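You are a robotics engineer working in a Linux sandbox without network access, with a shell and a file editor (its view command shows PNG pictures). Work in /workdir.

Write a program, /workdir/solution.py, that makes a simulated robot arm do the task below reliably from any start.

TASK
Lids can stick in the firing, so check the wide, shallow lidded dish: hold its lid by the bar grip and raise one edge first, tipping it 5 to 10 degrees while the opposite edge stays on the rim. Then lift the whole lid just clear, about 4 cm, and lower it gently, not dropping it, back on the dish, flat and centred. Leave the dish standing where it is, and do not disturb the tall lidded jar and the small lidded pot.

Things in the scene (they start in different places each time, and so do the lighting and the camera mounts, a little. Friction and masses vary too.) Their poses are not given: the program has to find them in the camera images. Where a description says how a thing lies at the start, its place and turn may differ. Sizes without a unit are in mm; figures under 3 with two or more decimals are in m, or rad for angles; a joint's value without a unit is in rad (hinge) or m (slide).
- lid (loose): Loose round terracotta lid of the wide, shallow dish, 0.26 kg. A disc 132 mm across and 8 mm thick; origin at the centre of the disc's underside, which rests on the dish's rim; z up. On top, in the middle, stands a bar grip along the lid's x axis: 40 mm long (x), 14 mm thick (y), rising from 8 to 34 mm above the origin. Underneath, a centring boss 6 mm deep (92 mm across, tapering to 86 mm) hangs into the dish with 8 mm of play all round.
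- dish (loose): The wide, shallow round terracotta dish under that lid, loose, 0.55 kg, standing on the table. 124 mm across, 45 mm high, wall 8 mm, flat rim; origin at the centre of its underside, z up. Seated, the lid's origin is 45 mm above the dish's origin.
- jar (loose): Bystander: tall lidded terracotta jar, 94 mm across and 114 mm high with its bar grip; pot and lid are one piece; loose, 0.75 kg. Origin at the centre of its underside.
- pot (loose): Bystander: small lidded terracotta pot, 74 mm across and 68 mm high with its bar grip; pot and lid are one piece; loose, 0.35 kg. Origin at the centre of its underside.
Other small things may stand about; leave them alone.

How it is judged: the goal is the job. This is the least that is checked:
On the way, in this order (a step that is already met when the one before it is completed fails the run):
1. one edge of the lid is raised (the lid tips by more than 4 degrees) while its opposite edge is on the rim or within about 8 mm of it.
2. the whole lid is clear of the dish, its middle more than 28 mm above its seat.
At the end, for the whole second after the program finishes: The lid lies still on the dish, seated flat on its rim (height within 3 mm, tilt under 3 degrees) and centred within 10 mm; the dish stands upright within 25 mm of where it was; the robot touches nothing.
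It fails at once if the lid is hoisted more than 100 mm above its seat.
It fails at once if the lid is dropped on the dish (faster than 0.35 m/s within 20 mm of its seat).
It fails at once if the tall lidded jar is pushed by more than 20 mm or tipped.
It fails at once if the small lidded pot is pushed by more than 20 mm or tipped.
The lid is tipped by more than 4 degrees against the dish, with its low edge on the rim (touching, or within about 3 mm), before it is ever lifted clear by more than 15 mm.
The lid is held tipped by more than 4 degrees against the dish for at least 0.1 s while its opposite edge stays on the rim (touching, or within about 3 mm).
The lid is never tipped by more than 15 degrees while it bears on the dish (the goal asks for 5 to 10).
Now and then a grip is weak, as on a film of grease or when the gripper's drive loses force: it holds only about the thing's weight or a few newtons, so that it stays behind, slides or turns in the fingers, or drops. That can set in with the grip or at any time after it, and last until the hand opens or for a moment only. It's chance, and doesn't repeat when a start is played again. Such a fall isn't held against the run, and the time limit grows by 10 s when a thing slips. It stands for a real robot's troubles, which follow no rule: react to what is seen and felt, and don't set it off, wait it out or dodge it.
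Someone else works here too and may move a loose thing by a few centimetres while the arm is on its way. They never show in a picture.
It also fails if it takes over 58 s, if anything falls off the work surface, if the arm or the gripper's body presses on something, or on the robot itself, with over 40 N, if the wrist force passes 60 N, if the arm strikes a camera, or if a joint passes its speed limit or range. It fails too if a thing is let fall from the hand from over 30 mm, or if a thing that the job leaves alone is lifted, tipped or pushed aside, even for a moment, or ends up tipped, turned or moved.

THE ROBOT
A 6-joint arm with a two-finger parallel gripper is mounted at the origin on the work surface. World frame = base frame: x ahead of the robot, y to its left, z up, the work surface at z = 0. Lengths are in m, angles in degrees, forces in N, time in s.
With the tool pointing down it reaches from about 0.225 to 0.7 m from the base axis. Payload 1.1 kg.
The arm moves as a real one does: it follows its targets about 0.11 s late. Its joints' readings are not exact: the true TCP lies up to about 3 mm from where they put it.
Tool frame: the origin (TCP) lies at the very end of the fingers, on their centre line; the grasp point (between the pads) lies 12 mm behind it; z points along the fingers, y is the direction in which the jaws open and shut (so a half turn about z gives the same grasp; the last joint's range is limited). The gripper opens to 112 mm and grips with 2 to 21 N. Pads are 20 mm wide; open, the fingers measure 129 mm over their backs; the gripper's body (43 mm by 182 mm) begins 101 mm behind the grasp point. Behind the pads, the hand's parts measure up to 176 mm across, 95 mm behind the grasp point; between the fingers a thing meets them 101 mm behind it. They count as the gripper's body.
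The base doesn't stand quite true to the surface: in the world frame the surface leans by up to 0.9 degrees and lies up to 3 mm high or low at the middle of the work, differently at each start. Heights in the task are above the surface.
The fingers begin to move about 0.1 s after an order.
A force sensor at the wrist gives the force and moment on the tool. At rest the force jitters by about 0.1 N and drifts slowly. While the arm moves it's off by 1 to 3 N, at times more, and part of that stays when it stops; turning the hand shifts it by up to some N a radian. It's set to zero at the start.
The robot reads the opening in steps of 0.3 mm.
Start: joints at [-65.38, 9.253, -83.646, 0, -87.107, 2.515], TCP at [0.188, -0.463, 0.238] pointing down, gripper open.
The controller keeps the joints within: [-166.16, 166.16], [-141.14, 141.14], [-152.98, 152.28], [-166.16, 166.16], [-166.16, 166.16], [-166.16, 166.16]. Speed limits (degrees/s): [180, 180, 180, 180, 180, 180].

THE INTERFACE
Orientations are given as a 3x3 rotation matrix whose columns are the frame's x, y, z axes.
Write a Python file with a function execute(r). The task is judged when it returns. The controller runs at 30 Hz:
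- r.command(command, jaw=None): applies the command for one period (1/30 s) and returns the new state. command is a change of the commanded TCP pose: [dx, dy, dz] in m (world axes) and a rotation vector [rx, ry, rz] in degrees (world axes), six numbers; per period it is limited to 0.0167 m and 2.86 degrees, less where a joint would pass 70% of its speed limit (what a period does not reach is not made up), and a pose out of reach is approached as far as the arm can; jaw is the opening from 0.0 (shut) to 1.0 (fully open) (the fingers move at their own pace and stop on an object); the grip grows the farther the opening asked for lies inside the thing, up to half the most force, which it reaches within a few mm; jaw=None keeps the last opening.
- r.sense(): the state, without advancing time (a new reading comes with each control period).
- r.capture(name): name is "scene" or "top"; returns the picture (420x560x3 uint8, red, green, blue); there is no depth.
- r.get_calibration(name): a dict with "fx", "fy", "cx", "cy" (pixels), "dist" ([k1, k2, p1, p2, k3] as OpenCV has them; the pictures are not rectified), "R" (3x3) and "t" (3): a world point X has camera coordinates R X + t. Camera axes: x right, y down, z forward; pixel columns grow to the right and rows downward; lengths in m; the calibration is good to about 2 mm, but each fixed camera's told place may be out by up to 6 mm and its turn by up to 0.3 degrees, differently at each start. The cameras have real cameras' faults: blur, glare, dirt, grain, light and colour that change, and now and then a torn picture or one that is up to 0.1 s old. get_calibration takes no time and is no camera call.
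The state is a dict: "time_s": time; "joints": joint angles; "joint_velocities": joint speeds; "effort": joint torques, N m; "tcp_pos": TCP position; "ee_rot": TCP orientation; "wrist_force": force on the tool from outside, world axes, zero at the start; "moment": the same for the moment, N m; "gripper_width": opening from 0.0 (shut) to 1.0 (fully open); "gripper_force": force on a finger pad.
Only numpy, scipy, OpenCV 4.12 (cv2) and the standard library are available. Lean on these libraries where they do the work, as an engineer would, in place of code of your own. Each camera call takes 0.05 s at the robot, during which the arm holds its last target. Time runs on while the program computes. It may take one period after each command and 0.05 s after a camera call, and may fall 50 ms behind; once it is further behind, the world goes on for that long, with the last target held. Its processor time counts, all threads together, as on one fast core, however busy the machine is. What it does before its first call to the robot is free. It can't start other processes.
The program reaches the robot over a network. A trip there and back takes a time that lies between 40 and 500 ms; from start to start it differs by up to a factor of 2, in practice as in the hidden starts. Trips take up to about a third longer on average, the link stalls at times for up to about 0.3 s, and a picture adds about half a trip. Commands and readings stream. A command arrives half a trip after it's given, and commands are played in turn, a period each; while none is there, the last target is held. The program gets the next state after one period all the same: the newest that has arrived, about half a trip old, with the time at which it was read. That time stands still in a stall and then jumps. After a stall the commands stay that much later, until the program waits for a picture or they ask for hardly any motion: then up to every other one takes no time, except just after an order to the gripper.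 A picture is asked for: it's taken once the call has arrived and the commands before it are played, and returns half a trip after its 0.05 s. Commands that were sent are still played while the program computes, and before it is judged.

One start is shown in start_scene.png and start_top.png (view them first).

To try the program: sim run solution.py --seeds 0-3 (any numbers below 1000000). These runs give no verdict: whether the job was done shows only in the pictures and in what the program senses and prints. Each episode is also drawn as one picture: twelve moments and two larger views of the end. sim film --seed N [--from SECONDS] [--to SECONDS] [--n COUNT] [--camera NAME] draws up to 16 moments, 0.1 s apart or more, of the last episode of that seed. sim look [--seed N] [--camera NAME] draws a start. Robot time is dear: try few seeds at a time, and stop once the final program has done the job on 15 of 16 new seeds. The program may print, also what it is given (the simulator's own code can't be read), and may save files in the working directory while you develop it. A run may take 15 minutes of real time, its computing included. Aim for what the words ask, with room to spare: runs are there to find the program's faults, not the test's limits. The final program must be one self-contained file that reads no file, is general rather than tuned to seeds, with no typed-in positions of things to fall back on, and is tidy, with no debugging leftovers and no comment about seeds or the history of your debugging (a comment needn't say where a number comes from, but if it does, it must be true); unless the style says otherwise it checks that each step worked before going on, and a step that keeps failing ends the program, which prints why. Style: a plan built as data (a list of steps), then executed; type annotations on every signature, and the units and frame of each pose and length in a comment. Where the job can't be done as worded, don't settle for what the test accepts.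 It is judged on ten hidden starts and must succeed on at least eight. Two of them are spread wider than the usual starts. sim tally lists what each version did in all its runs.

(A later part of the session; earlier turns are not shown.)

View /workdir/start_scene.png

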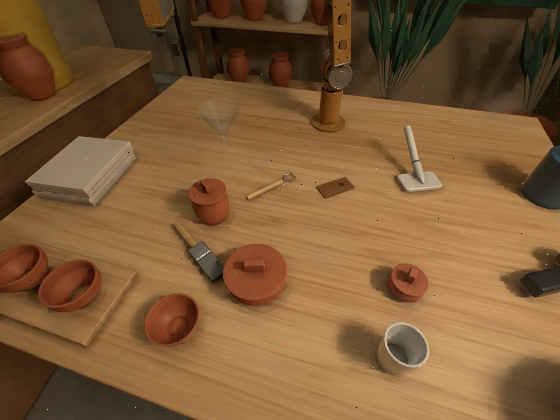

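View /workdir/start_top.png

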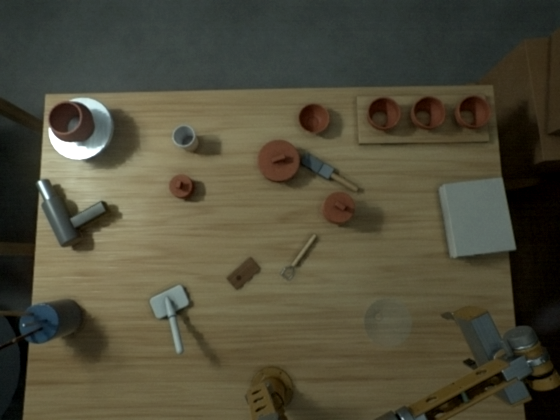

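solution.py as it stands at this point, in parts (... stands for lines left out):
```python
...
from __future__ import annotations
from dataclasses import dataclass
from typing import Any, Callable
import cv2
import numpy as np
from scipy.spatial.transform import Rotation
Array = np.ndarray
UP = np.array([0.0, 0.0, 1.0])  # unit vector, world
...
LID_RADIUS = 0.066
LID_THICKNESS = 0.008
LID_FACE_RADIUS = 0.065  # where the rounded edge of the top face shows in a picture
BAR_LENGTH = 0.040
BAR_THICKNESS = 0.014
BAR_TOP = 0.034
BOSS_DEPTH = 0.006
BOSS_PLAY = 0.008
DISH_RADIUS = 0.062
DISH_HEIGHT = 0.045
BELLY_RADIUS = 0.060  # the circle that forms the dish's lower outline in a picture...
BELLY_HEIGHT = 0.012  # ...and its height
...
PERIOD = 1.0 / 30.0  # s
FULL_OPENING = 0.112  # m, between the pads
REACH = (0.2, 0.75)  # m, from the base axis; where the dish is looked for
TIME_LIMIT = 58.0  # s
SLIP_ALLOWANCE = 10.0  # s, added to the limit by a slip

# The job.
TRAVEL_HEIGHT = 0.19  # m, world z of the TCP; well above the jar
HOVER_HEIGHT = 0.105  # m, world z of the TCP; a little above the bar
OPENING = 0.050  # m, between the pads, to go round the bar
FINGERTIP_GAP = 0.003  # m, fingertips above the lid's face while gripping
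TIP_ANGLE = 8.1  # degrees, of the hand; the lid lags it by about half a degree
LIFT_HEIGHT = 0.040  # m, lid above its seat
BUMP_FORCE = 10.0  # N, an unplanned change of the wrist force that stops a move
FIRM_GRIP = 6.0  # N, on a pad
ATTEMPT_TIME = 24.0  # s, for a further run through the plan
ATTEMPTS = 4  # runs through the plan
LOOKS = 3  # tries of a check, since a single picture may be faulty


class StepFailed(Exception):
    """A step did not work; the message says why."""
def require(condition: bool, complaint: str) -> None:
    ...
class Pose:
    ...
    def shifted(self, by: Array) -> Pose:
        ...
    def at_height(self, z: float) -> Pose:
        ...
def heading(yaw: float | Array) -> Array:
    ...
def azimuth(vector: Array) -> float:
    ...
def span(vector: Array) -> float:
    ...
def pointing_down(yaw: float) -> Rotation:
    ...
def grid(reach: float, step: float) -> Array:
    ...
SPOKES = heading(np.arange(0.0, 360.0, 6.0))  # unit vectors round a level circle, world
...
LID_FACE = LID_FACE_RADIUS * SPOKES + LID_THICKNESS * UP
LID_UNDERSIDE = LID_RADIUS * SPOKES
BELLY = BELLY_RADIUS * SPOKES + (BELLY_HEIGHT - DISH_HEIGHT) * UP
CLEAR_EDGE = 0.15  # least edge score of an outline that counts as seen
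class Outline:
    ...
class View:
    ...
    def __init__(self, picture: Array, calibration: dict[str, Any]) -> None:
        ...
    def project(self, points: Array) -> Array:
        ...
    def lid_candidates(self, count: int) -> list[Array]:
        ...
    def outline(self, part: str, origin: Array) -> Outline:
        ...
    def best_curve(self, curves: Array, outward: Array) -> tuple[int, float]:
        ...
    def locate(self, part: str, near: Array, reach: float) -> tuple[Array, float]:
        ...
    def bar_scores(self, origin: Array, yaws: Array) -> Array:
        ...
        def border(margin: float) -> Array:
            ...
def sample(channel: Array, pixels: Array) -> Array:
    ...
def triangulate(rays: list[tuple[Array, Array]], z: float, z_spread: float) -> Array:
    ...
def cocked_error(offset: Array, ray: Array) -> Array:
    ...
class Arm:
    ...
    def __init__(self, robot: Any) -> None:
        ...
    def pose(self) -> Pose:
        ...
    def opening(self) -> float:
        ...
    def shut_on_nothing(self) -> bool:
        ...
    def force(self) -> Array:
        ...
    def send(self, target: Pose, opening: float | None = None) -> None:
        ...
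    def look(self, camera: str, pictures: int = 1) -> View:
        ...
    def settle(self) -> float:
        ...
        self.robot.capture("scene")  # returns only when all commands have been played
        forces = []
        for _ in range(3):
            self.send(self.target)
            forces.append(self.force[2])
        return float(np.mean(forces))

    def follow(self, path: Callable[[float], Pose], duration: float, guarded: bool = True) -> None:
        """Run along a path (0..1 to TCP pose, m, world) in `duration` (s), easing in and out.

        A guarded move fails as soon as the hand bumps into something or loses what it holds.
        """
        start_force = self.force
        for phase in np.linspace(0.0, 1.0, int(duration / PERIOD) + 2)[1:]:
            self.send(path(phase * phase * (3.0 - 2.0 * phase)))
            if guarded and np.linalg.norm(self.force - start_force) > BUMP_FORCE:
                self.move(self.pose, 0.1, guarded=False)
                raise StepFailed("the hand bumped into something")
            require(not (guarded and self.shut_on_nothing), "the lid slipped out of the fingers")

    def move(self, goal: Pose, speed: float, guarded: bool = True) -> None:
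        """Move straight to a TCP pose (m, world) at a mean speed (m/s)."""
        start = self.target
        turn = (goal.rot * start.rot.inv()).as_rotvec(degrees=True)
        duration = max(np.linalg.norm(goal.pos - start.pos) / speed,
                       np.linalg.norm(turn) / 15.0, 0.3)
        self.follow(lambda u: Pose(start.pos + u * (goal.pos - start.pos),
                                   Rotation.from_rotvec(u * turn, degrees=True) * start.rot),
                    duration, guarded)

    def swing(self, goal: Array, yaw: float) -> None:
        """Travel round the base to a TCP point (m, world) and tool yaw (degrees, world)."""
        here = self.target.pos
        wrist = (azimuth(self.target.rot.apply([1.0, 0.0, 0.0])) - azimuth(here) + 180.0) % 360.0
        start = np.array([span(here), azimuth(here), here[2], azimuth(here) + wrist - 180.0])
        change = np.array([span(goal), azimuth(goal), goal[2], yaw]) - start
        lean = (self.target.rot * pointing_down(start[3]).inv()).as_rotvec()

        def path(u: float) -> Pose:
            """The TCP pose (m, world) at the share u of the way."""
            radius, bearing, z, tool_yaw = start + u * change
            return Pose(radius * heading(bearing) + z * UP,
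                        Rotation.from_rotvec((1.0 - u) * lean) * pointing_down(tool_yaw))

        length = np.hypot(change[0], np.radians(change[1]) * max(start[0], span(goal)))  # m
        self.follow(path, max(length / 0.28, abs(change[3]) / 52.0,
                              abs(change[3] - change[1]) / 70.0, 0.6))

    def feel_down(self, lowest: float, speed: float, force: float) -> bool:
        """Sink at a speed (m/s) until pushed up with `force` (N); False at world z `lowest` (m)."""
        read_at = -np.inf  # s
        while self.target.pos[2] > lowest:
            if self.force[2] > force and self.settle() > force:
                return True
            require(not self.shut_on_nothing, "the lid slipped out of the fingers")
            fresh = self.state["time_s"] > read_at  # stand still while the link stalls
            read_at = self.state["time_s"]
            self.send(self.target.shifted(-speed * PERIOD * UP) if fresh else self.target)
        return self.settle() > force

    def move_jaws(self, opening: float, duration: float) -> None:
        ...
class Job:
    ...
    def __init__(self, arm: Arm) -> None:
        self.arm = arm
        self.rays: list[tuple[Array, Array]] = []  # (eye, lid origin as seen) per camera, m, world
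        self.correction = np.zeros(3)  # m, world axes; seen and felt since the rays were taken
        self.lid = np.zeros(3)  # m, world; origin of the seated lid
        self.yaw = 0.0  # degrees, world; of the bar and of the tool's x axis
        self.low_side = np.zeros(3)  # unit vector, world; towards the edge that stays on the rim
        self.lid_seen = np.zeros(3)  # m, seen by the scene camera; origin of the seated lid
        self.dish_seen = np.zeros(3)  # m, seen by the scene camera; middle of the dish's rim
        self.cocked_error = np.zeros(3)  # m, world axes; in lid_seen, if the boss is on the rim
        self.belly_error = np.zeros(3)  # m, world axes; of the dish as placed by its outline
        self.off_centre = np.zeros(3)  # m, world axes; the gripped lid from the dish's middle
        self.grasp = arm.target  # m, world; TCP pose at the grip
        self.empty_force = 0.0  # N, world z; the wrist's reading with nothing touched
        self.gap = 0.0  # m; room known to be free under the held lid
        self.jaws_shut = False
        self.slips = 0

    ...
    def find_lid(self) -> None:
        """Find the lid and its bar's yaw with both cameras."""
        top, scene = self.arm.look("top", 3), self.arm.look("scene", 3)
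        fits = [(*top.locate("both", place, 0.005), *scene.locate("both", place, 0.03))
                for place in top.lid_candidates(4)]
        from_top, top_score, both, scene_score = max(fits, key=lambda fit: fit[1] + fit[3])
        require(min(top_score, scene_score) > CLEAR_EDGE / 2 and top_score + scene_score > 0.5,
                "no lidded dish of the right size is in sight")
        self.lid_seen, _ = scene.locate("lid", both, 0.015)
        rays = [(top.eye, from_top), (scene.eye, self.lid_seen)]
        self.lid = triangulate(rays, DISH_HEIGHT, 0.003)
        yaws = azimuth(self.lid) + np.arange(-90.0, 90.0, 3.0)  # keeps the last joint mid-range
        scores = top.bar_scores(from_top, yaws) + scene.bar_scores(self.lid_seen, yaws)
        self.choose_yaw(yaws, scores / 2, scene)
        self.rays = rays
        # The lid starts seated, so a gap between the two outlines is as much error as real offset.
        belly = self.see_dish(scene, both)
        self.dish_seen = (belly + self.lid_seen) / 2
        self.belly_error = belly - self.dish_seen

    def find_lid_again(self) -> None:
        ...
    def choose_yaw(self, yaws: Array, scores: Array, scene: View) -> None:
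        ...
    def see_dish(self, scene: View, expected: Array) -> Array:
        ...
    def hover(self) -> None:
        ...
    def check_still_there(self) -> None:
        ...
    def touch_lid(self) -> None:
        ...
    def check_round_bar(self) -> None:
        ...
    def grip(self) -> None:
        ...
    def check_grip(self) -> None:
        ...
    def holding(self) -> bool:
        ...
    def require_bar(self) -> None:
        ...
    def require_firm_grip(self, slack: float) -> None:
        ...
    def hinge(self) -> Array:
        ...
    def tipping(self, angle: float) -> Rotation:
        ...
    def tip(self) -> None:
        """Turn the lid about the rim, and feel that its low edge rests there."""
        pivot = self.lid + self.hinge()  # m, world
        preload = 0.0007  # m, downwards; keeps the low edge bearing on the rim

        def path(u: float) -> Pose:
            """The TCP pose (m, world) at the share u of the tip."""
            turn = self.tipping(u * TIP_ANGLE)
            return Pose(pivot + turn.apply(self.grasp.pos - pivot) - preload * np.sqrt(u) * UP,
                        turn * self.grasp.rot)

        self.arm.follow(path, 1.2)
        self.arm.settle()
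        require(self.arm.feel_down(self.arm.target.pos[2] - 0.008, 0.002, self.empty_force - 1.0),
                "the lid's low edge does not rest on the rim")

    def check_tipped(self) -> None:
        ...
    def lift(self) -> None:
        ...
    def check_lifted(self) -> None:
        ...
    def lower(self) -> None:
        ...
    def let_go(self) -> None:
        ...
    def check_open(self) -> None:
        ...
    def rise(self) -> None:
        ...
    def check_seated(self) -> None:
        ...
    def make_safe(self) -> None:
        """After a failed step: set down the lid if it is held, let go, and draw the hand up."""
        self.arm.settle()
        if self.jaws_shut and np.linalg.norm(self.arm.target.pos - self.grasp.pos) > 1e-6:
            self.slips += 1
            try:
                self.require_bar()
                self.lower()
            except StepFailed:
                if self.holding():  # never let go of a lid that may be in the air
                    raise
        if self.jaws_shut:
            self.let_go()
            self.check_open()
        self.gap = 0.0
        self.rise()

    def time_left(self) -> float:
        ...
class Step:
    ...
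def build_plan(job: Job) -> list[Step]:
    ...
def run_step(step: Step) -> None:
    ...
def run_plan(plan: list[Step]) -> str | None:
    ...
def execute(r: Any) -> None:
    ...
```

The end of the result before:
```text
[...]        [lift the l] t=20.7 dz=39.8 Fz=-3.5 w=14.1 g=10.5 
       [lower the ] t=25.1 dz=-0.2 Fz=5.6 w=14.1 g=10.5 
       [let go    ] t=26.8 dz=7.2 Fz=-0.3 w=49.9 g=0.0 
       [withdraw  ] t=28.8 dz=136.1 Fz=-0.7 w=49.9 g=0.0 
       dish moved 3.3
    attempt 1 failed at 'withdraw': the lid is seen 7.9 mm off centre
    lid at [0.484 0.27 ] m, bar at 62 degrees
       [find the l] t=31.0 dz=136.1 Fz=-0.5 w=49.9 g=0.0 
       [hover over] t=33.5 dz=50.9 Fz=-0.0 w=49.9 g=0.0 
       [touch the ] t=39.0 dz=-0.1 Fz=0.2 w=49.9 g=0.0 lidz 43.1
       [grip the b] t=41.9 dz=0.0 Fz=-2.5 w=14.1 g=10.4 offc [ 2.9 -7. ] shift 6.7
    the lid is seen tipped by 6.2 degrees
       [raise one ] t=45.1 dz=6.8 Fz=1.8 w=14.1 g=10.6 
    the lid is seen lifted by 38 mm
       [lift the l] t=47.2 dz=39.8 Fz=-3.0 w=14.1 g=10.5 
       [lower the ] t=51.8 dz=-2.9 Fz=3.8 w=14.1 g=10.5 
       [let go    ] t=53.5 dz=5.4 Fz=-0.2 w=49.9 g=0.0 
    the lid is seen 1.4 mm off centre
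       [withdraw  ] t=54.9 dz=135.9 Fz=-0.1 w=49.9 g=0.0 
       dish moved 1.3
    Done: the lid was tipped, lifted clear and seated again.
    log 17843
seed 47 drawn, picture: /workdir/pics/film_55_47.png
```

```bash
cd /workdir; cat > ed.py <<'E'
s=open('solution.py').read()
def R(a,b):
    global s
    assert s.count(a)==1,a
    s=s.replace(a,b)
R("ATTEMPT_TIME = 24.0","ATTEMPT_TIME = 26.0")
R("top_score + scene_score > 0.5,","top_score + scene_score > 0.45,")
R('''duration: float, guarded: bool = True) -> None:
        """Run along''','''duration: float, bump: float | None) -> None:
        """Run along''')
R('''        A guarded move fails as soon as the hand bumps into something or loses what it holds.
''','''        Unless `bump` is None, fail once the force changes by that much (N) or the lid is lost.
''')
R('''            if guarded and np.linalg.norm(self.force - start_force) > BUMP_FORCE:
''','''            if bump is None:
                continue
            if np.linalg.norm(self.force - start_force) > bump:
''')
R("require(not (guarded and self.shut_on_nothing),","require(not self.shut_on_nothing,")
R("                    duration, guarded)","                    duration, BUMP_FORCE if guarded else None)")
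R('''        self.follow(path, max(length / 0.28, abs(change[3]) / 52.0,
                              abs(change[3] - change[1]) / 70.0, 0.6))
''','''        tool_turn, wrist_turn = abs(change[3]), abs(change[3] - change[1])  # degrees
        duration = max(length / 0.28, tool_turn / 52.0, wrist_turn / 70.0, 0.6)
        self.follow(path, duration, 2 * BUMP_FORCE)  # the sensor is further off in a fast move
''')
R("self.arm.follow(path, 1.2)","self.arm.follow(path, 1.2, BUMP_FORCE)")
R('''        if self.jaws_shut and np.linalg.norm(self.arm.target.pos - self.grasp.pos) > 1e-6:
            self.slips += 1
''','''        if self.jaws_shut and np.linalg.norm(self.arm.target.pos - self.grasp.pos) > 1e-6:
            self.slips += 1  # a failure with the lid in hand is taken for a slip
''')
R("        self.slips = 0\n","        self.slips = 0  # each one extends the time limit\n")
open('solution.py','w').write(s)
E
python3 ed.py; awk 'length>100' solution.py; sed -n '235,$p' solution.py
```

```text
    """A picture channel's values at pixels (N x M x 2)."""
    return cv2.remap(channel, pixels.astype(np.float32), None, cv2.INTER_CUBIC,
                     borderMode=cv2.BORDER_REPLICATE)


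def triangulate(rays: list[tuple[Array, Array]], z: float, z_spread: float) -> Array:
    """The point (m, world) that best fits (eye, seen point) rays and a height z +- z_spread (m)."""
    rows, sides = [UP[None] / z_spread], [np.array([z / z_spread])]
    for eye, seen in rays:
        distance = np.linalg.norm(seen - eye)  # m
        across = np.eye(3) - np.outer(seen - eye, seen - eye) / distance ** 2
        spread = np.hypot(0.003, np.radians(0.15) * distance)  # m, from the camera's place and turn
        rows.append(across / spread)
        sides.append(across @ seen / spread)
    return np.linalg.lstsq(np.vstack(rows), np.concatenate(sides), rcond=None)[0]


def cocked_error(offset: Array, ray: Array) -> Array:
    """How far (m, world axes) a lid is misplaced by sight if it lies with its boss on the rim.

    `offset` (m) runs from the dish's middle to the lid, `ray` (m) from the camera to the lid.
    The side that the lid has moved to stands higher, and a higher edge looks farther away.
    """
    if span(offset) < BOSS_PLAY + 0.002:
        return np.zeros(3)
    away = heading(azimuth(ray))
    raised = BOSS_DEPTH / 2 * (1.0 + away @ heading(azimuth(offset)))  # m, the far edge
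    return raised * span(ray) / -ray[2] * away


# ------------------------------------------------------------------------------------- robot

class Arm:
    """Smooth and guarded moves on top of the robot's stream of small commands."""

    def __init__(self, robot: Any) -> None:
        self.robot = robot
        self.state: dict[str, Any] = robot.sense()
        self.target = self.pose  # commanded TCP pose, m, world
        self.asked_opening = FULL_OPENING  # m, commanded gap between the pads

    @property
    def pose(self) -> Pose:
        """The TCP pose as read (m, world)."""
        return Pose(np.array(self.state["tcp_pos"]), Rotation.from_matrix(self.state["ee_rot"]))

    @property
    def opening(self) -> float:
        """The gap between the pads (m)."""
        return float(self.state["gripper_width"]) * FULL_OPENING

    @property
    def shut_on_nothing(self) -> bool:
        """Whether the jaws are too far shut to have the bar between them."""
        return self.opening < BAR_THICKNESS / 2

    @property
    def force(self) -> Array:
        """The force on the tool (N, world axes)."""
        return np.array(self.state["wrist_force"])

    def send(self, target: Pose, opening: float | None = None) -> None:
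        """Command a TCP pose (m, world), and perhaps an opening (m), for one period."""
        jaw = None
        if opening is not None:
            self.asked_opening, jaw = opening, opening / FULL_OPENING
        turn = (target.rot * self.target.rot.inv()).as_rotvec(degrees=True)
        self.state = self.robot.command([*(target.pos - self.target.pos), *turn], jaw)
        self.target = target

    def look(self, camera: str, pictures: int = 1) -> View:
        """A view from a camera; the median of several pictures drops grain and torn ones."""
        frames = [self.robot.capture(camera) for _ in range(pictures)]
        self.state = self.robot.sense()
        return View(np.median(frames, axis=0), self.robot.get_calibration(camera))

    def settle(self) -> float:
        """Come to rest; return the upward force on the tool (N)."""
        for _ in range(6):
            self.send(self.target)
        self.robot.capture("scene")  # returns only when all commands have been played
        forces = []
        for _ in range(3):
            self.send(self.target)
            forces.append(self.force[2])
        return float(np.mean(forces))

    def follow(self, path: Callable[[float], Pose], duration: float, bump: float | None) -> None:
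        """Run along a path (0..1 to TCP pose, m, world) in `duration` (s), easing in and out.

        Unless `bump` is None, fail once the force changes by that much (N) or the lid is lost.
        """
        start_force = self.force
        for phase in np.linspace(0.0, 1.0, int(duration / PERIOD) + 2)[1:]:
            self.send(path(phase * phase * (3.0 - 2.0 * phase)))
            if bump is None:
                continue
            if np.linalg.norm(self.force - start_force) > bump:
                self.move(self.pose, 0.1, guarded=False)
                raise StepFailed("the hand bumped into something")
            require(not self.shut_on_nothing, "the lid slipped out of the fingers")

    def move(self, goal: Pose, speed: float, guarded: bool = True) -> None:
        """Move straight to a TCP pose (m, world) at a mean speed (m/s)."""
        start = self.target
        turn = (goal.rot * start.rot.inv()).as_rotvec(degrees=True)
        duration = max(np.linalg.norm(goal.pos - start.pos) / speed,
                       np.linalg.norm(turn) / 15.0, 0.3)
        self.follow(lambda u: Pose(start.pos + u * (goal.pos - start.pos),
                                   Rotation.from_rotvec(u * turn, degrees=True) * start.rot),
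                    duration, BUMP_FORCE if guarded else None)

    def swing(self, goal: Array, yaw: float) -> None:
        """Travel round the base to a TCP point (m, world) and tool yaw (degrees, world)."""
        here = self.target.pos
        wrist = (azimuth(self.target.rot.apply([1.0, 0.0, 0.0])) - azimuth(here) + 180.0) % 360.0
        start = np.array([span(here), azimuth(here), here[2], azimuth(here) + wrist - 180.0])
        change = np.array([span(goal), azimuth(goal), goal[2], yaw]) - start
        lean = (self.target.rot * pointing_down(start[3]).inv()).as_rotvec()

        def path(u: float) -> Pose:
            """The TCP pose (m, world) at the share u of the way."""
            radius, bearing, z, tool_yaw = start + u * change
            return Pose(radius * heading(bearing) + z * UP,
                        Rotation.from_rotvec((1.0 - u) * lean) * pointing_down(tool_yaw))

        length = np.hypot(change[0], np.radians(change[1]) * max(start[0], span(goal)))  # m
        tool_turn, wrist_turn = abs(change[3]), abs(change[3] - change[1])  # degrees
        duration = max(length / 0.28, tool_turn / 52.0, wrist_turn / 70.0, 0.6)
        self.follow(path, duration, 2 * BUMP_FORCE)  # the sensor is further off in a fast move

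    def feel_down(self, lowest: float, speed: float, force: float) -> bool:
        """Sink at a speed (m/s) until pushed up with `force` (N); False at world z `lowest` (m)."""
        read_at = -np.inf  # s
        while self.target.pos[2] > lowest:
            if self.force[2] > force and self.settle() > force:
                return True
            require(not self.shut_on_nothing, "the lid slipped out of the fingers")
            fresh = self.state["time_s"] > read_at  # stand still while the link stalls
            read_at = self.state["time_s"]
            self.send(self.target.shifted(-speed * PERIOD * UP) if fresh else self.target)
        return self.settle() > force

    def move_jaws(self, opening: float, duration: float) -> None:
        """Ease the jaws to an opening (m) over `duration` (s)."""
        start = self.asked_opening if self.asked_opening > 0.0 else self.opening  # m
        for gap in np.linspace(start, opening, int(duration / PERIOD) + 1)[1:]:
            self.send(self.target, float(gap))


# --------------------------------------------------------------------------------------- job

class Job:
    """The actions and checks that the plan is made of, and what they have learnt so far."""

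    def __init__(self, arm: Arm) -> None:
        self.arm = arm
        self.rays: list[tuple[Array, Array]] = []  # (eye, lid origin as seen) per camera, m, world
        self.correction = np.zeros(3)  # m, world axes; seen and felt since the rays were taken
        self.lid = np.zeros(3)  # m, world; origin of the seated lid
        self.yaw = 0.0  # degrees, world; of the bar and of the tool's x axis
        self.low_side = np.zeros(3)  # unit vector, world; towards the edge that stays on the rim
        self.lid_seen = np.zeros(3)  # m, seen by the scene camera; origin of the seated lid
        self.dish_seen = np.zeros(3)  # m, seen by the scene camera; middle of the dish's rim
        self.cocked_error = np.zeros(3)  # m, world axes; in lid_seen, if the boss is on the rim
        self.belly_error = np.zeros(3)  # m, world axes; of the dish as placed by its outline
        self.off_centre = np.zeros(3)  # m, world axes; the gripped lid from the dish's middle
        self.grasp = arm.target  # m, world; TCP pose at the grip
        self.empty_force = 0.0  # N, world z; the wrist's reading with nothing touched
        self.gap = 0.0  # m; room known to be free under the held lid
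        self.jaws_shut = False
        self.slips = 0  # each one extends the time limit

    # Finding the lid.

    def find_lid(self) -> None:
        """Find the lid and its bar's yaw with both cameras."""
        top, scene = self.arm.look("top", 3), self.arm.look("scene", 3)
        fits = [(*top.locate("both", place, 0.005), *scene.locate("both", place, 0.03))
                for place in top.lid_candidates(4)]
        from_top, top_score, both, scene_score = max(fits, key=lambda fit: fit[1] + fit[3])
        require(min(top_score, scene_score) > CLEAR_EDGE / 2 and top_score + scene_score > 0.45,
                "no lidded dish of the right size is in sight")
        self.lid_seen, _ = scene.locate("lid", both, 0.015)
        rays = [(top.eye, from_top), (scene.eye, self.lid_seen)]
        self.lid = triangulate(rays, DISH_HEIGHT, 0.003)
        yaws = azimuth(self.lid) + np.arange(-90.0, 90.0, 3.0)  # keeps the last joint mid-range
        scores = top.bar_scores(from_top, yaws) + scene.bar_scores(self.lid_seen, yaws)
        self.choose_yaw(yaws, scores / 2, scene)
        self.rays = rays
        # The lid starts seated, so a gap between the two outlines is as much error as real offset.
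        belly = self.see_dish(scene, both)
        self.dish_seen = (belly + self.lid_seen) / 2
        self.belly_error = belly - self.dish_seen

    def find_lid_again(self) -> None:
        """Follow the lid to where it is now with the scene camera; the arm blocks the other."""
        scene = self.arm.look("scene", 3)
        both, _ = scene.locate("both", self.lid_seen, 0.08)
        seen, score = scene.locate("lid", both, 0.015)
        require(score > CLEAR_EDGE, "the lid is out of sight")
        before = self.lid_seen - self.cocked_error  # m, seen
        self.lid_seen, self.dish_seen = seen, self.see_dish(scene, both)
        self.cocked_error = cocked_error(seen - self.dish_seen, seen - scene.eye)
        moved = seen - self.cocked_error - before  # m, world axes
        self.lid, self.correction = self.lid + moved, self.correction + moved
        yaws = self.yaw + np.arange(-45.0, 46.0, 3.0)
        self.choose_yaw(yaws, scene.bar_scores(seen, yaws), scene)

    def choose_yaw(self, yaws: Array, scores: Array, scene: View) -> None:
        """Take the best of the bar's yaws (degrees, world), and the side to tip the lid to."""
        require(scores.max() > 0.25, "the lid's bar cannot be made out")
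        self.yaw = float(yaws[np.argmax(scores)])
        # The edge that is raised is the one that the scene camera sees against the table.
        across = heading(self.yaw + 90.0)
        self.low_side = across if across @ (scene.eye - self.lid) > 0.0 else -across
        print(f"lid at {np.round(self.lid[:2], 3)} m, bar at {self.yaw:.0f} degrees")

    def see_dish(self, scene: View, expected: Array) -> Array:
        """The middle of the dish's rim (m, seen); as expected, if a neighbour hides the belly."""
        seen, score = scene.locate("dish", expected + self.belly_error, 0.015)
        return seen - self.belly_error if score > CLEAR_EDGE else expected

    def hover(self) -> None:
        """Bring the open fingers to just above the bar."""
        self.arm.send(self.arm.target, OPENING)
        self.arm.swing(self.lid + (TRAVEL_HEIGHT - self.lid[2]) * UP, self.yaw)
        goal = self.arm.target.at_height(HOVER_HEIGHT)
        self.arm.move(goal, 0.11)
        self.empty_force = self.arm.settle()
        self.arm.target = self.arm.pose  # commands are relative: drop any error they have built up
        require(np.linalg.norm(goal.pos - self.arm.pose.pos) < 0.015, "the lid is out of reach")

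    def check_still_there(self) -> None:
        """Nobody has moved the dish while the arm was on its way."""
        seen, score = self.arm.look("scene").locate("lid", self.lid_seen, 0.05)
        require(score > CLEAR_EDGE / 2 and span(seen - self.lid_seen) < 0.007,
                "the lid is no longer where it was")

    # Taking hold.

    def touch_lid(self) -> None:
        """Feel for the lid's face with the fingertips, then stand just above it."""
        face = self.lid[2] + LID_THICKNESS  # m, world z
        down = pointing_down(self.yaw)
        self.arm.move(Pose(self.lid, down).at_height(face + 0.012), 0.03)
        require(self.arm.feel_down(face - 0.018, 0.008, self.empty_force + 2.5),
                "the fingertips did not meet the lid")
        felt = self.arm.pose.pos[2]  # m, world z
        require(felt < face + 0.015, "the fingertips landed on the bar")
        self.lid = triangulate(self.rays, felt - LID_THICKNESS, 0.001) + self.correction
        self.grasp = Pose(self.lid, down).at_height(felt + FINGERTIP_GAP)
        self.arm.move(self.arm.target.at_height(self.grasp.pos[2]), 0.03, guarded=False)
        self.arm.move(self.grasp, 0.02, guarded=False)

    def check_round_bar(self) -> None:
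        """The fingertips no longer press on the lid, and the lid is still under them."""
        force = self.arm.settle()
        require(force < self.empty_force + 3.0, "the fingertips still press on the lid")
        self.empty_force = force
        self.check_still_there()

    def grip(self) -> None:
        """Shut the jaws on the bar, afresh if they are shut already."""
        if self.jaws_shut:
            self.let_go()
            self.check_open()
            self.arm.move(self.grasp, 0.02)
        self.jaws_shut = True
        self.arm.move_jaws(0.0, 1.0)
        self.arm.settle()
        # The arm is soft, so the jaws draw the hand to the bar as well as the bar to the hand.
        drawn = (self.arm.pose.pos - self.grasp.pos) * [1.0, 1.0, 0.0]  # m, world axes
        self.grasp = self.grasp.shifted(drawn)
        self.lid, self.correction = self.lid + drawn, self.correction + drawn
        self.arm.move(self.grasp, 0.02, guarded=False)

    def check_grip(self) -> None:
        """The bar is held firmly and squarely; note how far the jaws have drawn the lid aside."""
        self.require_firm_grip(0.0025)
        scene = self.arm.look("scene", 3)
        dish = self.see_dish(scene, self.dish_seen)
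        require(span(dish - self.dish_seen) < 0.01, "the dish has moved")
        outline = scene.outline("lid", self.lid_seen)
        places = self.lid_seen + np.arange(-0.015, 0.015, 0.0004)[:, None] * self.low_side
        best, score = scene.best_curve(places[:, None] + outline.points, outline.outward)
        require(score > CLEAR_EDGE / 2, "the gripped lid cannot be seen")
        self.lid_seen, self.dish_seen = places[best], dish
        self.off_centre = self.lid_seen - self.cocked_error - dish

    def holding(self) -> bool:
        """Whether the jaws are shut on something."""
        return self.jaws_shut and not self.arm.shut_on_nothing

    def require_bar(self) -> None:
        """Fail unless the bar is between the pads."""
        require(self.holding(), "the bar is not between the fingers")

    def require_firm_grip(self, slack: float) -> None:
        """Fail unless the pads press the bar firmly and lie flat on it, to within `slack` (m)."""
        self.require_bar()
        require(self.arm.opening < BAR_THICKNESS + slack, "the bar is askew in the fingers")
        require(self.arm.state["gripper_force"] > FIRM_GRIP, "the grip is weak")

    # Tipping, lifting and lowering.

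    def hinge(self) -> Array:
        """The point of the rim on which the lid tips (m, world axes, from the lid's origin)."""
        return min(DISH_RADIUS - self.off_centre @ self.low_side, LID_RADIUS) * self.low_side

    def tipping(self, angle: float) -> Rotation:
        """The turn about the bar's direction that tips the lid by an angle (degrees)."""
        return Rotation.from_rotvec(angle * np.cross(UP, self.low_side), degrees=True)

    def tip(self) -> None:
        """Turn the lid about the rim, and feel that its low edge rests there."""
        pivot = self.lid + self.hinge()  # m, world
        preload = 0.0007  # m, downwards; keeps the low edge bearing on the rim

        def path(u: float) -> Pose:
            """The TCP pose (m, world) at the share u of the tip."""
            turn = self.tipping(u * TIP_ANGLE)
            return Pose(pivot + turn.apply(self.grasp.pos - pivot) - preload * np.sqrt(u) * UP,
                        turn * self.grasp.rot)

        self.arm.follow(path, 1.2, BUMP_FORCE)
        self.arm.settle()
        require(self.arm.feel_down(self.arm.target.pos[2] - 0.008, 0.002, self.empty_force - 1.0),
                "the lid's low edge does not rest on the rim")

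    def check_tipped(self) -> None:
        """The lid has turned with the hand: finely by the flat pads, coarsely by the camera."""
        scene = self.arm.look("scene")
        self.require_firm_grip(0.0008)
        outline, hinge = scene.outline("lid", self.lid_seen), self.hinge()
        angles = np.arange(-2.0, 16.0, 0.2)  # degrees
        curves = np.array([self.tipping(angle).apply(outline.points - hinge) for angle in angles])
        best, score = scene.best_curve(self.dish_seen + self.off_centre + hinge + curves,
                                       outline.outward)
        require(score > CLEAR_EDGE / 2, "the tipped lid cannot be seen")
        report = f"the lid is seen tipped by {angles[best]:.1f} degrees"
        require(4.0 < angles[best] < 12.0, report)
        print(report)

    def lift(self) -> None:
        """Raise the lid clear of the dish, levelling and centring it on the way."""
        self.arm.move(self.grasp.shifted(LIFT_HEIGHT * UP - self.off_centre), 0.03)
        self.arm.settle()

    def check_lifted(self) -> None:
        """The lid is seen to have come up with the hand."""
        scene = self.arm.look("scene")
        self.require_bar()
        outline = scene.outline("lid", self.dish_seen)
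        heights = np.arange(0.0, LIFT_HEIGHT + 0.015, 0.0005)  # m, above the seat
        curves = self.dish_seen + outline.points + heights[:, None, None] * UP
        best, score = scene.best_curve(curves, outline.outward)
        require(score > CLEAR_EDGE / 2, "the lifted lid cannot be seen")
        self.gap = min(float(heights[best]), LIFT_HEIGHT)
        report = f"the lid is seen lifted by {1000 * heights[best]:.0f} mm"
        require(self.gap > LIFT_HEIGHT - 0.007, report)
        print(report)

    def lower(self) -> None:
        """Bring the lid down level and centred, the last part slowly, until the rim carries it."""
        seat = self.grasp.shifted(-self.off_centre)
        height = self.arm.target.pos[2] - max(self.gap - 0.005, 0.0)  # m, world z
        speed = 0.005 if self.gap else 0.008  # m/s
        self.gap = 0.0
        self.arm.move(seat.at_height(height), 0.02)
        require(self.arm.feel_down(seat.pos[2] - 0.012, speed, self.empty_force + 2.0),
                "the lid did not meet the rim")
        unloaded = self.arm.target.at_height(self.arm.pose.pos[2] + 0.0005)
        self.arm.move(unloaded, 0.02, guarded=False)

    def let_go(self) -> None:
        """Loosen the jaws, then rise a little before opening, so no fingertip drags the lid."""
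        self.arm.move_jaws(self.arm.opening + 0.004, 0.35)
        self.arm.move(self.arm.target.shifted(0.007 * UP), 0.02, guarded=False)
        self.arm.move_jaws(OPENING, 0.4)
        self.jaws_shut = False

    def check_open(self) -> None:
        """The pads are clear of the bar."""
        self.arm.settle()
        require(self.arm.opening > OPENING - 0.01, "the jaws did not open")

    def rise(self) -> None:
        """Draw the hand straight up."""
        height = max(TRAVEL_HEIGHT, self.arm.target.pos[2])  # m, world z
        self.arm.move(self.arm.target.at_height(height), 0.12, guarded=False)

    def check_seated(self) -> None:
        """The lid is seen in the middle of the dish; a cocked lid would show as off centre."""
        scene = self.arm.look("scene")
        lid, score = scene.locate("lid", self.dish_seen, 0.025)
        require(score > CLEAR_EDGE, "the lid is not seen on the dish")
        off = span(lid - self.see_dish(scene, self.dish_seen))  # m
        report = f"the lid is seen {1000 * off:.1f} mm off centre"
        require(off < 0.006, report)
        print(report)

    # Recovery.

    def make_safe(self) -> None:
        """After a failed step: set down the lid if it is held, let go, and draw the hand up."""
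        self.arm.settle()
        if self.jaws_shut and np.linalg.norm(self.arm.target.pos - self.grasp.pos) > 1e-6:
            self.slips += 1  # a failure with the lid in hand is taken for a slip
            try:
                self.require_bar()
                self.lower()
            except StepFailed:
                if self.holding():  # never let go of a lid that may be in the air
                    raise
        if self.jaws_shut:
            self.let_go()
            self.check_open()
        self.gap = 0.0
        self.rise()

    def time_left(self) -> float:
        """Time (s) until the limit."""
        return TIME_LIMIT + SLIP_ALLOWANCE * self.slips - float(self.arm.state["time_s"])


# -------------------------------------------------------------------------------------- plan

@dataclass(frozen=True)
class Step:
    """An action and the check that follows it; either raises StepFailed."""

    name: str
    action: Callable[[], None]
    check: Callable[[], None] | None = None  # None: the action checks itself
    tries: int = 1  # on the spot, before the whole plan is started again


def build_plan(job: Job) -> list[Step]:
    """The job as a list of steps, from wherever the last attempt has left it."""
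    return [
        Step("find the lid", job.find_lid_again if job.rays else job.find_lid),
        Step("hover over the bar", job.hover, job.check_still_there),
        Step("touch the lid", job.touch_lid, job.check_round_bar),
        Step("grip the bar", job.grip, job.check_grip, tries=2),
        Step("raise one edge", job.tip, job.check_tipped),
        Step("lift the lid clear", job.lift, job.check_lifted),
        Step("lower the lid", job.lower, job.require_bar),
        Step("let go", job.let_go, job.check_open),
        Step("withdraw", job.rise, job.check_seated),
    ]


def run_step(step: Step) -> None:
    """Do a step and check it; a check gets several looks before the step counts as failed."""
    step.action()
    if step.check is None:
        return
    for looks_left in reversed(range(LOOKS)):
        try:
            step.check()
            return
        except StepFailed:
            if not looks_left:
                raise


def run_plan(plan: list[Step]) -> str | None:
    """Run the steps in turn; return what went wrong, or None if all of them worked."""
    for step in plan:
        for tries_left in reversed(range(step.tries)):
            try:
                run_step(step)
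                break
            except StepFailed as trouble:
                if not tries_left:
                    return f"'{step.name}': {trouble}"
                print(f"trying '{step.name}' again: {trouble}")
    return None


def execute(r: Any) -> None:
    """Do the job; after a failed step, put the lid down and start again from a fresh look."""
    job = Job(Arm(r))
    try:
        for attempt in range(1, ATTEMPTS + 1):
            trouble = run_plan(build_plan(job))
            if trouble is None:
                print("Done: the lid was tipped, lifted clear and seated again.")
                return
            print(f"attempt {attempt} failed at {trouble}")
            job.make_safe()
            require(attempt < ATTEMPTS, f"every attempt failed, the last at {trouble}")
            require(job.time_left() > ATTEMPT_TIME, f"no time is left after {trouble}")
    except StepFailed as reason:
        print(f"Gave up: {reason}")
```

```bash
cd /workdir; sed -i 's/the lid lags it by about half a degree/the lid lags it a little/' solution.py; python3 - <<'E'
import pickle,cv2,numpy as np,solution as S
d=pickle.load(open('data/1.pkl','rb')); V={n:S.View(d[n][0],d[n+'_cal']) for n in ('scene','top')}
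def tri(a,b):
    r=[]
    for n,u in (('scene',a),('top',b)):
        v=V[n]; x=cv2.undistortPoints(np.array([[u]],float),v.matrix,v.dist)[0,0]; r.append((v.eye,v.eye+v.rot.T@[*x,1]))
    return S.triangulate(r,0,10).round(3)
print('tool tip',tri((402,118),(180,354)),'funnel top',tri((208,97),(387,323)))
E
md5sum solution.py; sim run solution.py --seeds 100-107 | grep -v drawn
```

```text
tool tip [0.131 0.259 0.1  ] funnel top [ 0.21  -0.322  0.125]
8dadf028c1c51052e196aac5c506850e  solution.py
seed 100: ran (27.12 s, 0.16 s of it while the program computed)
  peaks (forces smoothed over 0.04 s; joint_speed as a share of its limit): {'wrist_N': 7.78, 'joint_speed': 0.36}
  printed:
    lid at [ 0.568 -0.204] m, bar at -101 degrees
    the lid is seen tipped by 6.0 degrees
    the lid is seen lifted by 40 mm
    the lid is seen 0.5 mm off centre
    Done: the lid was tipped, lifted clear and seated again.
seed 101: ran (28.13 s, 0.16 s of it while the program computed)
  peaks (forces smoothed over 0.04 s; joint_speed as a share of its limit): {'wrist_N': 7.59, 'joint_speed': 0.26}
  printed:
    lid at [ 0.598 -0.349] m, bar at 27 degrees
    the lid is seen tipped by 7.4 degrees
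    the lid is seen lifted by 39 mm
    the lid is seen 0.8 mm off centre
    Done: the lid was tipped, lifted clear and seated again.
seed 102: ran (26.62 s, 0.13 s of it while the program computed)
  peaks (forces smoothed over 0.04 s; joint_speed as a share of its limit): {'wrist_N': 7.98, 'joint_speed': 0.28}
  printed:
    lid at [0.467 0.175] m, bar at -24 degrees
    the lid is seen tipped by 8.2 degrees
    the lid is seen lifted by 40 mm
    the lid is seen 0.9 mm off centre
    Done: the lid was tipped, lifted clear and seated again.
seed 103: ran (26.85 s, 0.15 s of it while the program computed)
  peaks (forces smoothed over 0.04 s; joint_speed as a share of its limit): {'wrist_N': 9.69, 'joint_speed': 0.28}
  printed:
    lid at [ 0.483 -0.34 ] m, bar at 22 degrees
    the lid is seen tipped by 7.6 degrees
    the lid is seen lifted by 39 mm
    the lid is seen 0.9 mm off centre
    Done: the lid was tipped, lifted clear and seated again.
seed 104: ran (28.07 s, 0.12 s of it while the program computed)
  peaks (forces smoothed over 0.04 s; joint_speed as a share of its limit): {'wrist_N': 7.93, 'joint_speed': 0.24}
  printed:
    lid at [0.534 0.11 ] m, bar at -45 degrees
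    the lid is seen tipped by 9.2 degrees
    the lid is seen lifted by 40 mm
    the lid is seen 1.4 mm off centre
    Done: the lid was tipped, lifted clear and seated again.
seed 105: ran (28.6 s, 0.12 s of it while the program computed)
  peaks (forces smoothed over 0.04 s; joint_speed as a share of its limit): {'wrist_N': 7.3, 'joint_speed': 0.2}
  printed:
    lid at [0.562 0.322] m, bar at -60 degrees
    the lid is seen tipped by 7.8 degrees
    the lid is seen lifted by 40 mm
    the lid is seen 0.6 mm off centre
    Done: the lid was tipped, lifted clear and seated again.
seed 106: ran (28.92 s, 0.13 s of it while the program computed)
  peaks (forces smoothed over 0.04 s; joint_speed as a share of its limit): {'wrist_N': 8.83, 'joint_speed': 0.22}
  printed:
    lid at [ 0.521 -0.263] m, bar at -21 degrees
    the lid is seen tipped by 8.0 degrees
    the lid is seen lifted by 40 mm
    the lid is seen 0.9 mm off centre
    Done: the lid was tipped, lifted clear and seated again.
seed 107: ran (26.03 s, 0.12 s of it while the program computed)
  peaks (forces smoothed over 0.04 s; joint_speed as a share of its limit): {'wrist_N': 8.35, 'joint_speed': 0.23}
  printed:
    lid at [ 0.512 -0.255] m, bar at -51 degrees
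    the lid is seen tipped by 7.8 degrees
    the lid is seen lifted by 40 mm
    the lid is seen 1.4 mm off centre
    Done: the lid was tipped, lifted clear and seated again.
8 run
```

```bash
cd /workdir; sim run solution.py --seeds 108-115; sim tally | tail -30
```

```text
seed 108: ran (26.51 s, 0.15 s of it while the program computed)
  peaks (forces smoothed over 0.04 s; joint_speed as a share of its limit): {'wrist_N': 8.29, 'joint_speed': 0.3}
  printed:
    lid at [ 0.436 -0.241] m, bar at 46 degrees
    the lid is seen tipped by 7.4 degrees
    the lid is seen lifted by 40 mm
    the lid is seen 0.0 mm off centre
    Done: the lid was tipped, lifted clear and seated again.
seed 109: ran (24.73 s, 0.14 s of it while the program computed)
  peaks (forces smoothed over 0.04 s; joint_speed as a share of its limit): {'wrist_N': 6.66, 'joint_speed': 0.2}
  printed:
    lid at [ 0.574 -0.26 ] m, bar at -33 degrees
    the lid is seen tipped by 6.8 degrees
    the lid is seen lifted by 40 mm
    the lid is seen 0.4 mm off centre
    Done: the lid was tipped, lifted clear and seated again.
seed 110: ran (27.27 s, 0.15 s of it while the program computed)
  peaks (forces smoothed over 0.04 s; joint_speed as a share of its limit): {'wrist_N': 7.75, 'joint_speed': 0.32}
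  printed:
    lid at [ 0.604 -0.339] m, bar at -98 degrees
    the lid is seen tipped by 7.6 degrees
    the lid is seen lifted by 39 mm
    the lid is seen 0.4 mm off centre
    Done: the lid was tipped, lifted clear and seated again.
seed 111: ran (27.62 s, 0.13 s of it while the program computed)
  peaks (forces smoothed over 0.04 s; joint_speed as a share of its limit): {'wrist_N': 7.67, 'joint_speed': 0.23}
  printed:
    lid at [ 0.601 -0.389] m, bar at -66 degrees
    the lid is seen tipped by 6.4 degrees
    the lid is seen lifted by 39 mm
    the lid is seen 2.1 mm off centre
    Done: the lid was tipped, lifted clear and seated again.
seed 112: ran (26.79 s, 0.15 s of it while the program computed)
  peaks (forces smoothed over 0.04 s; joint_speed as a share of its limit): {'wrist_N': 8.56, 'joint_speed': 0.27}
  printed:
    lid at [0.459 0.077] m, bar at -62 degrees
    the lid is seen tipped by 8.2 degrees
    the lid is seen lifted by 40 mm
    the lid is seen 2.5 mm off centre
    Done: the lid was tipped, lifted clear and seated again.
seed 113: ran (30.87 s, 0.13 s of it while the program computed)
  peaks (forces smoothed over 0.04 s; joint_speed as a share of its limit): {'wrist_N': 8.55, 'joint_speed': 0.2}
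  printed:
    lid at [0.524 0.367] m, bar at -1 degrees
    the lid is seen tipped by 7.0 degrees
    the lid is seen lifted by 40 mm
    the lid is seen 0.4 mm off centre
    Done: the lid was tipped, lifted clear and seated again.
seed 114: ran (28.97 s, 0.15 s of it while the program computed)
  peaks (forces smoothed over 0.04 s; joint_speed as a share of its limit): {'wrist_N': 7.91, 'joint_speed': 0.21}
  printed:
    lid at [0.589 0.246] m, bar at -40 degrees
    the lid is seen tipped by 7.8 degrees
    the lid is seen lifted by 40 mm
    the lid is seen 0.9 mm off centre
    Done: the lid was tipped, lifted clear and seated again.
seed 115: ran (26.17 s, 0.14 s of it while the program computed)
  peaks (forces smoothed over 0.04 s; joint_speed as a share of its limit): {'wrist_N': 8.09, 'joint_speed': 0.26}
  printed:
    lid at [0.48  0.167] m, bar at 22 degrees
    the lid is seen tipped by 6.6 degrees
    the lid is seen lifted by 40 mm
    the lid is seen 0.9 mm off centre
    Done: the lid was tipped, lifted clear and seated again.
seed 108 drawn, picture: /workdir/pics/film_71_108.png
seed 109 drawn, picture: /workdir/pics/film_71_109.png
seed 110 drawn, picture: /workdir/pics/film_71_110.png
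seed 111 drawn, picture: /workdir/pics/film_71_111.png
seed 112 drawn, picture: /workdir/pics/film_71_112.png
seed 113 drawn, picture: /workdir/pics/film_71_113.png
seed 114 drawn, picture: /workdir/pics/film_71_114.png
seed 115 drawn, picture: /workdir/pics/film_71_115.png
8 run
versions 1-5: 37 runs
version 6, dev.py: 8 runs, on seeds 35-42; peak wrist force 9 N, highest fall 0 mm, largest shift of a thing to be left alone 0 mm
version 7, injA.py: 1 runs, on seeds 43; peak wrist force 9 N, highest fall 1 mm, largest shift of a thing to be left alone 0 mm
version 8, injB.py: 1 runs, on seeds 44; peak wrist force 9 N, highest fall 0 mm, largest shift of a thing to be left alone 2 mm
version 9, injC.py: 1 runs, on seeds 45; peak wrist force 8 N, highest fall 0 mm, largest shift of a thing to be left alone 0 mm
version 10, injD.py: 1 runs, on seeds 46; peak wrist force 9 N, highest fall 0 mm, largest shift of a thing to be left alone 0 mm
version 11, injA.py: 1 runs, on seeds 43; peak wrist force 8 N, highest fall 0 mm, largest shift of a thing to be left alone 0 mm
version 12, injB.py: 1 runs, on seeds 44; peak wrist force 9 N, highest fall 0 mm, largest shift of a thing to be left alone 0 mm
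version 13, injC.py: 1 runs, on seeds 45; peak wrist force 8 N, highest fall 0 mm, largest shift of a thing to be left alone 4 mm
version 14, injD.py: 1 runs, on seeds 46; peak wrist force 9 N, highest fall 0 mm, largest shift of a thing to be left alone 0 mm
version 15, injC.py: 1 runs, on seeds 45; peak wrist force 8 N, highest fall 0 mm, largest shift of a thing to be left alone 0 mm
version 16, injE.py: 1 runs, on seeds 47; peak wrist force 10 N, highest fall 0 mm, largest shift of a thing to be left alone 2 mm
version 17, solution.py as it stands: 16 runs, on seeds 100-115; peak wrist force 10 N, highest fall 0 mm, largest shift of a thing to be left alone 0 mm
```

View /workdir/pics/film_71_112.png

```bash
cd /workdir; md5sum solution.py; grep -niE "seed|debug|open\(|pickle" solution.py; python3 - <<'E'
import ast
for n in ast.walk(ast.parse(open('solution.py').read())):
    if isinstance(n,ast.FunctionDef) and (n.returns is None or any(a.annotation is None and a.arg!='self' for a in n.args.args)): print('unannotated',n.name)
E
mkdir -p scratch; mv *.py scratch/; mv scratch/solution.py .; mv m*.png data logs looks scratch/; ls
```

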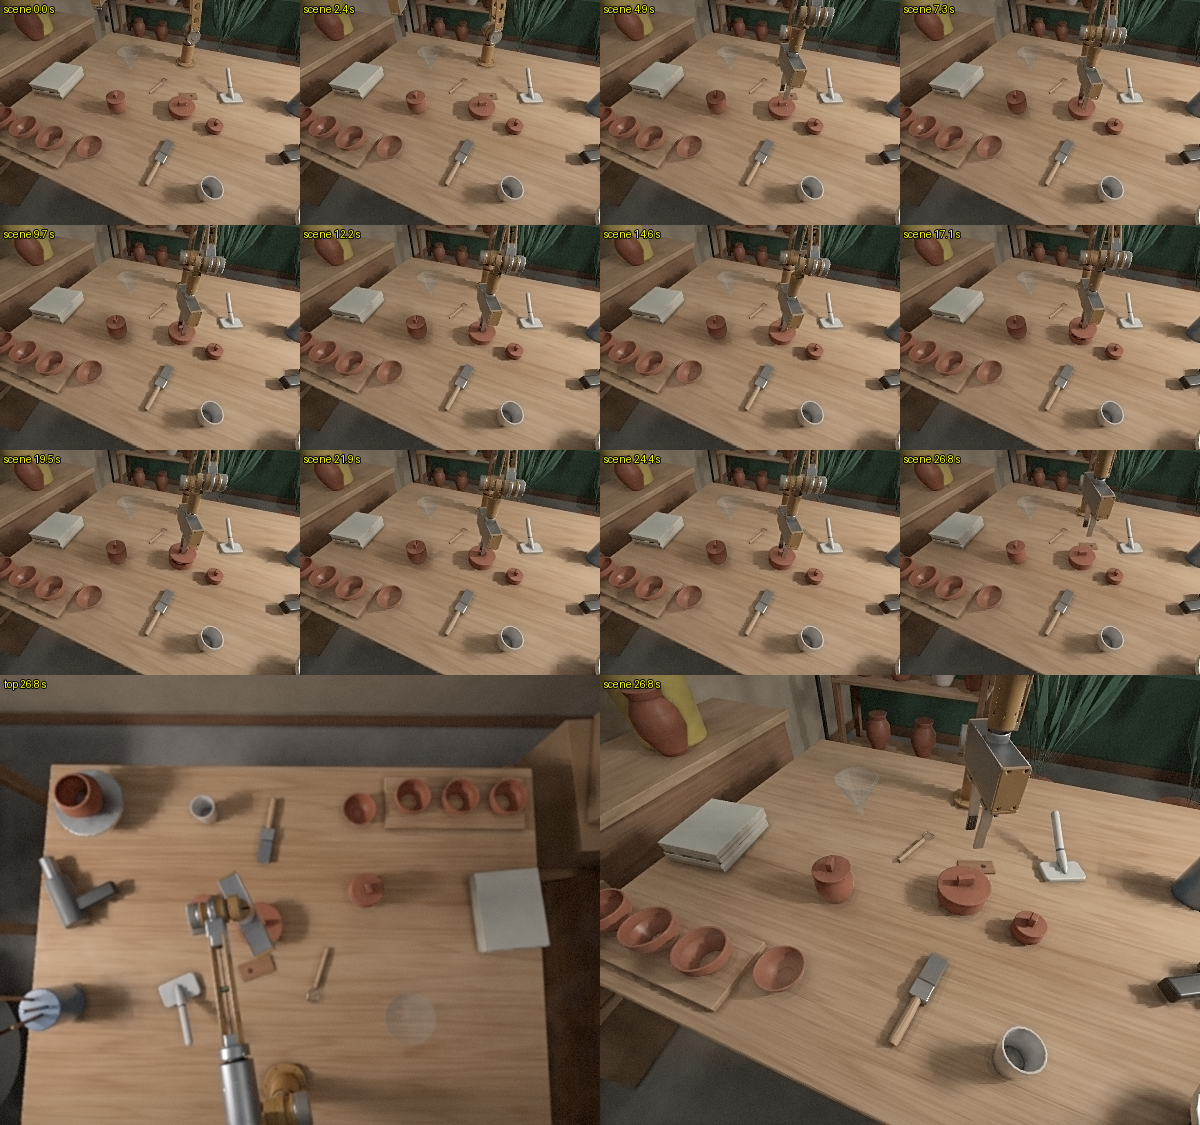

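```text
8dadf028c1c51052e196aac5c506850e  solution.py
501:            self.check_open()
617:    def check_open(self) -> None:
652:            self.check_open()
pics
scratch
solution.py
start_scene.png
start_top.png
```

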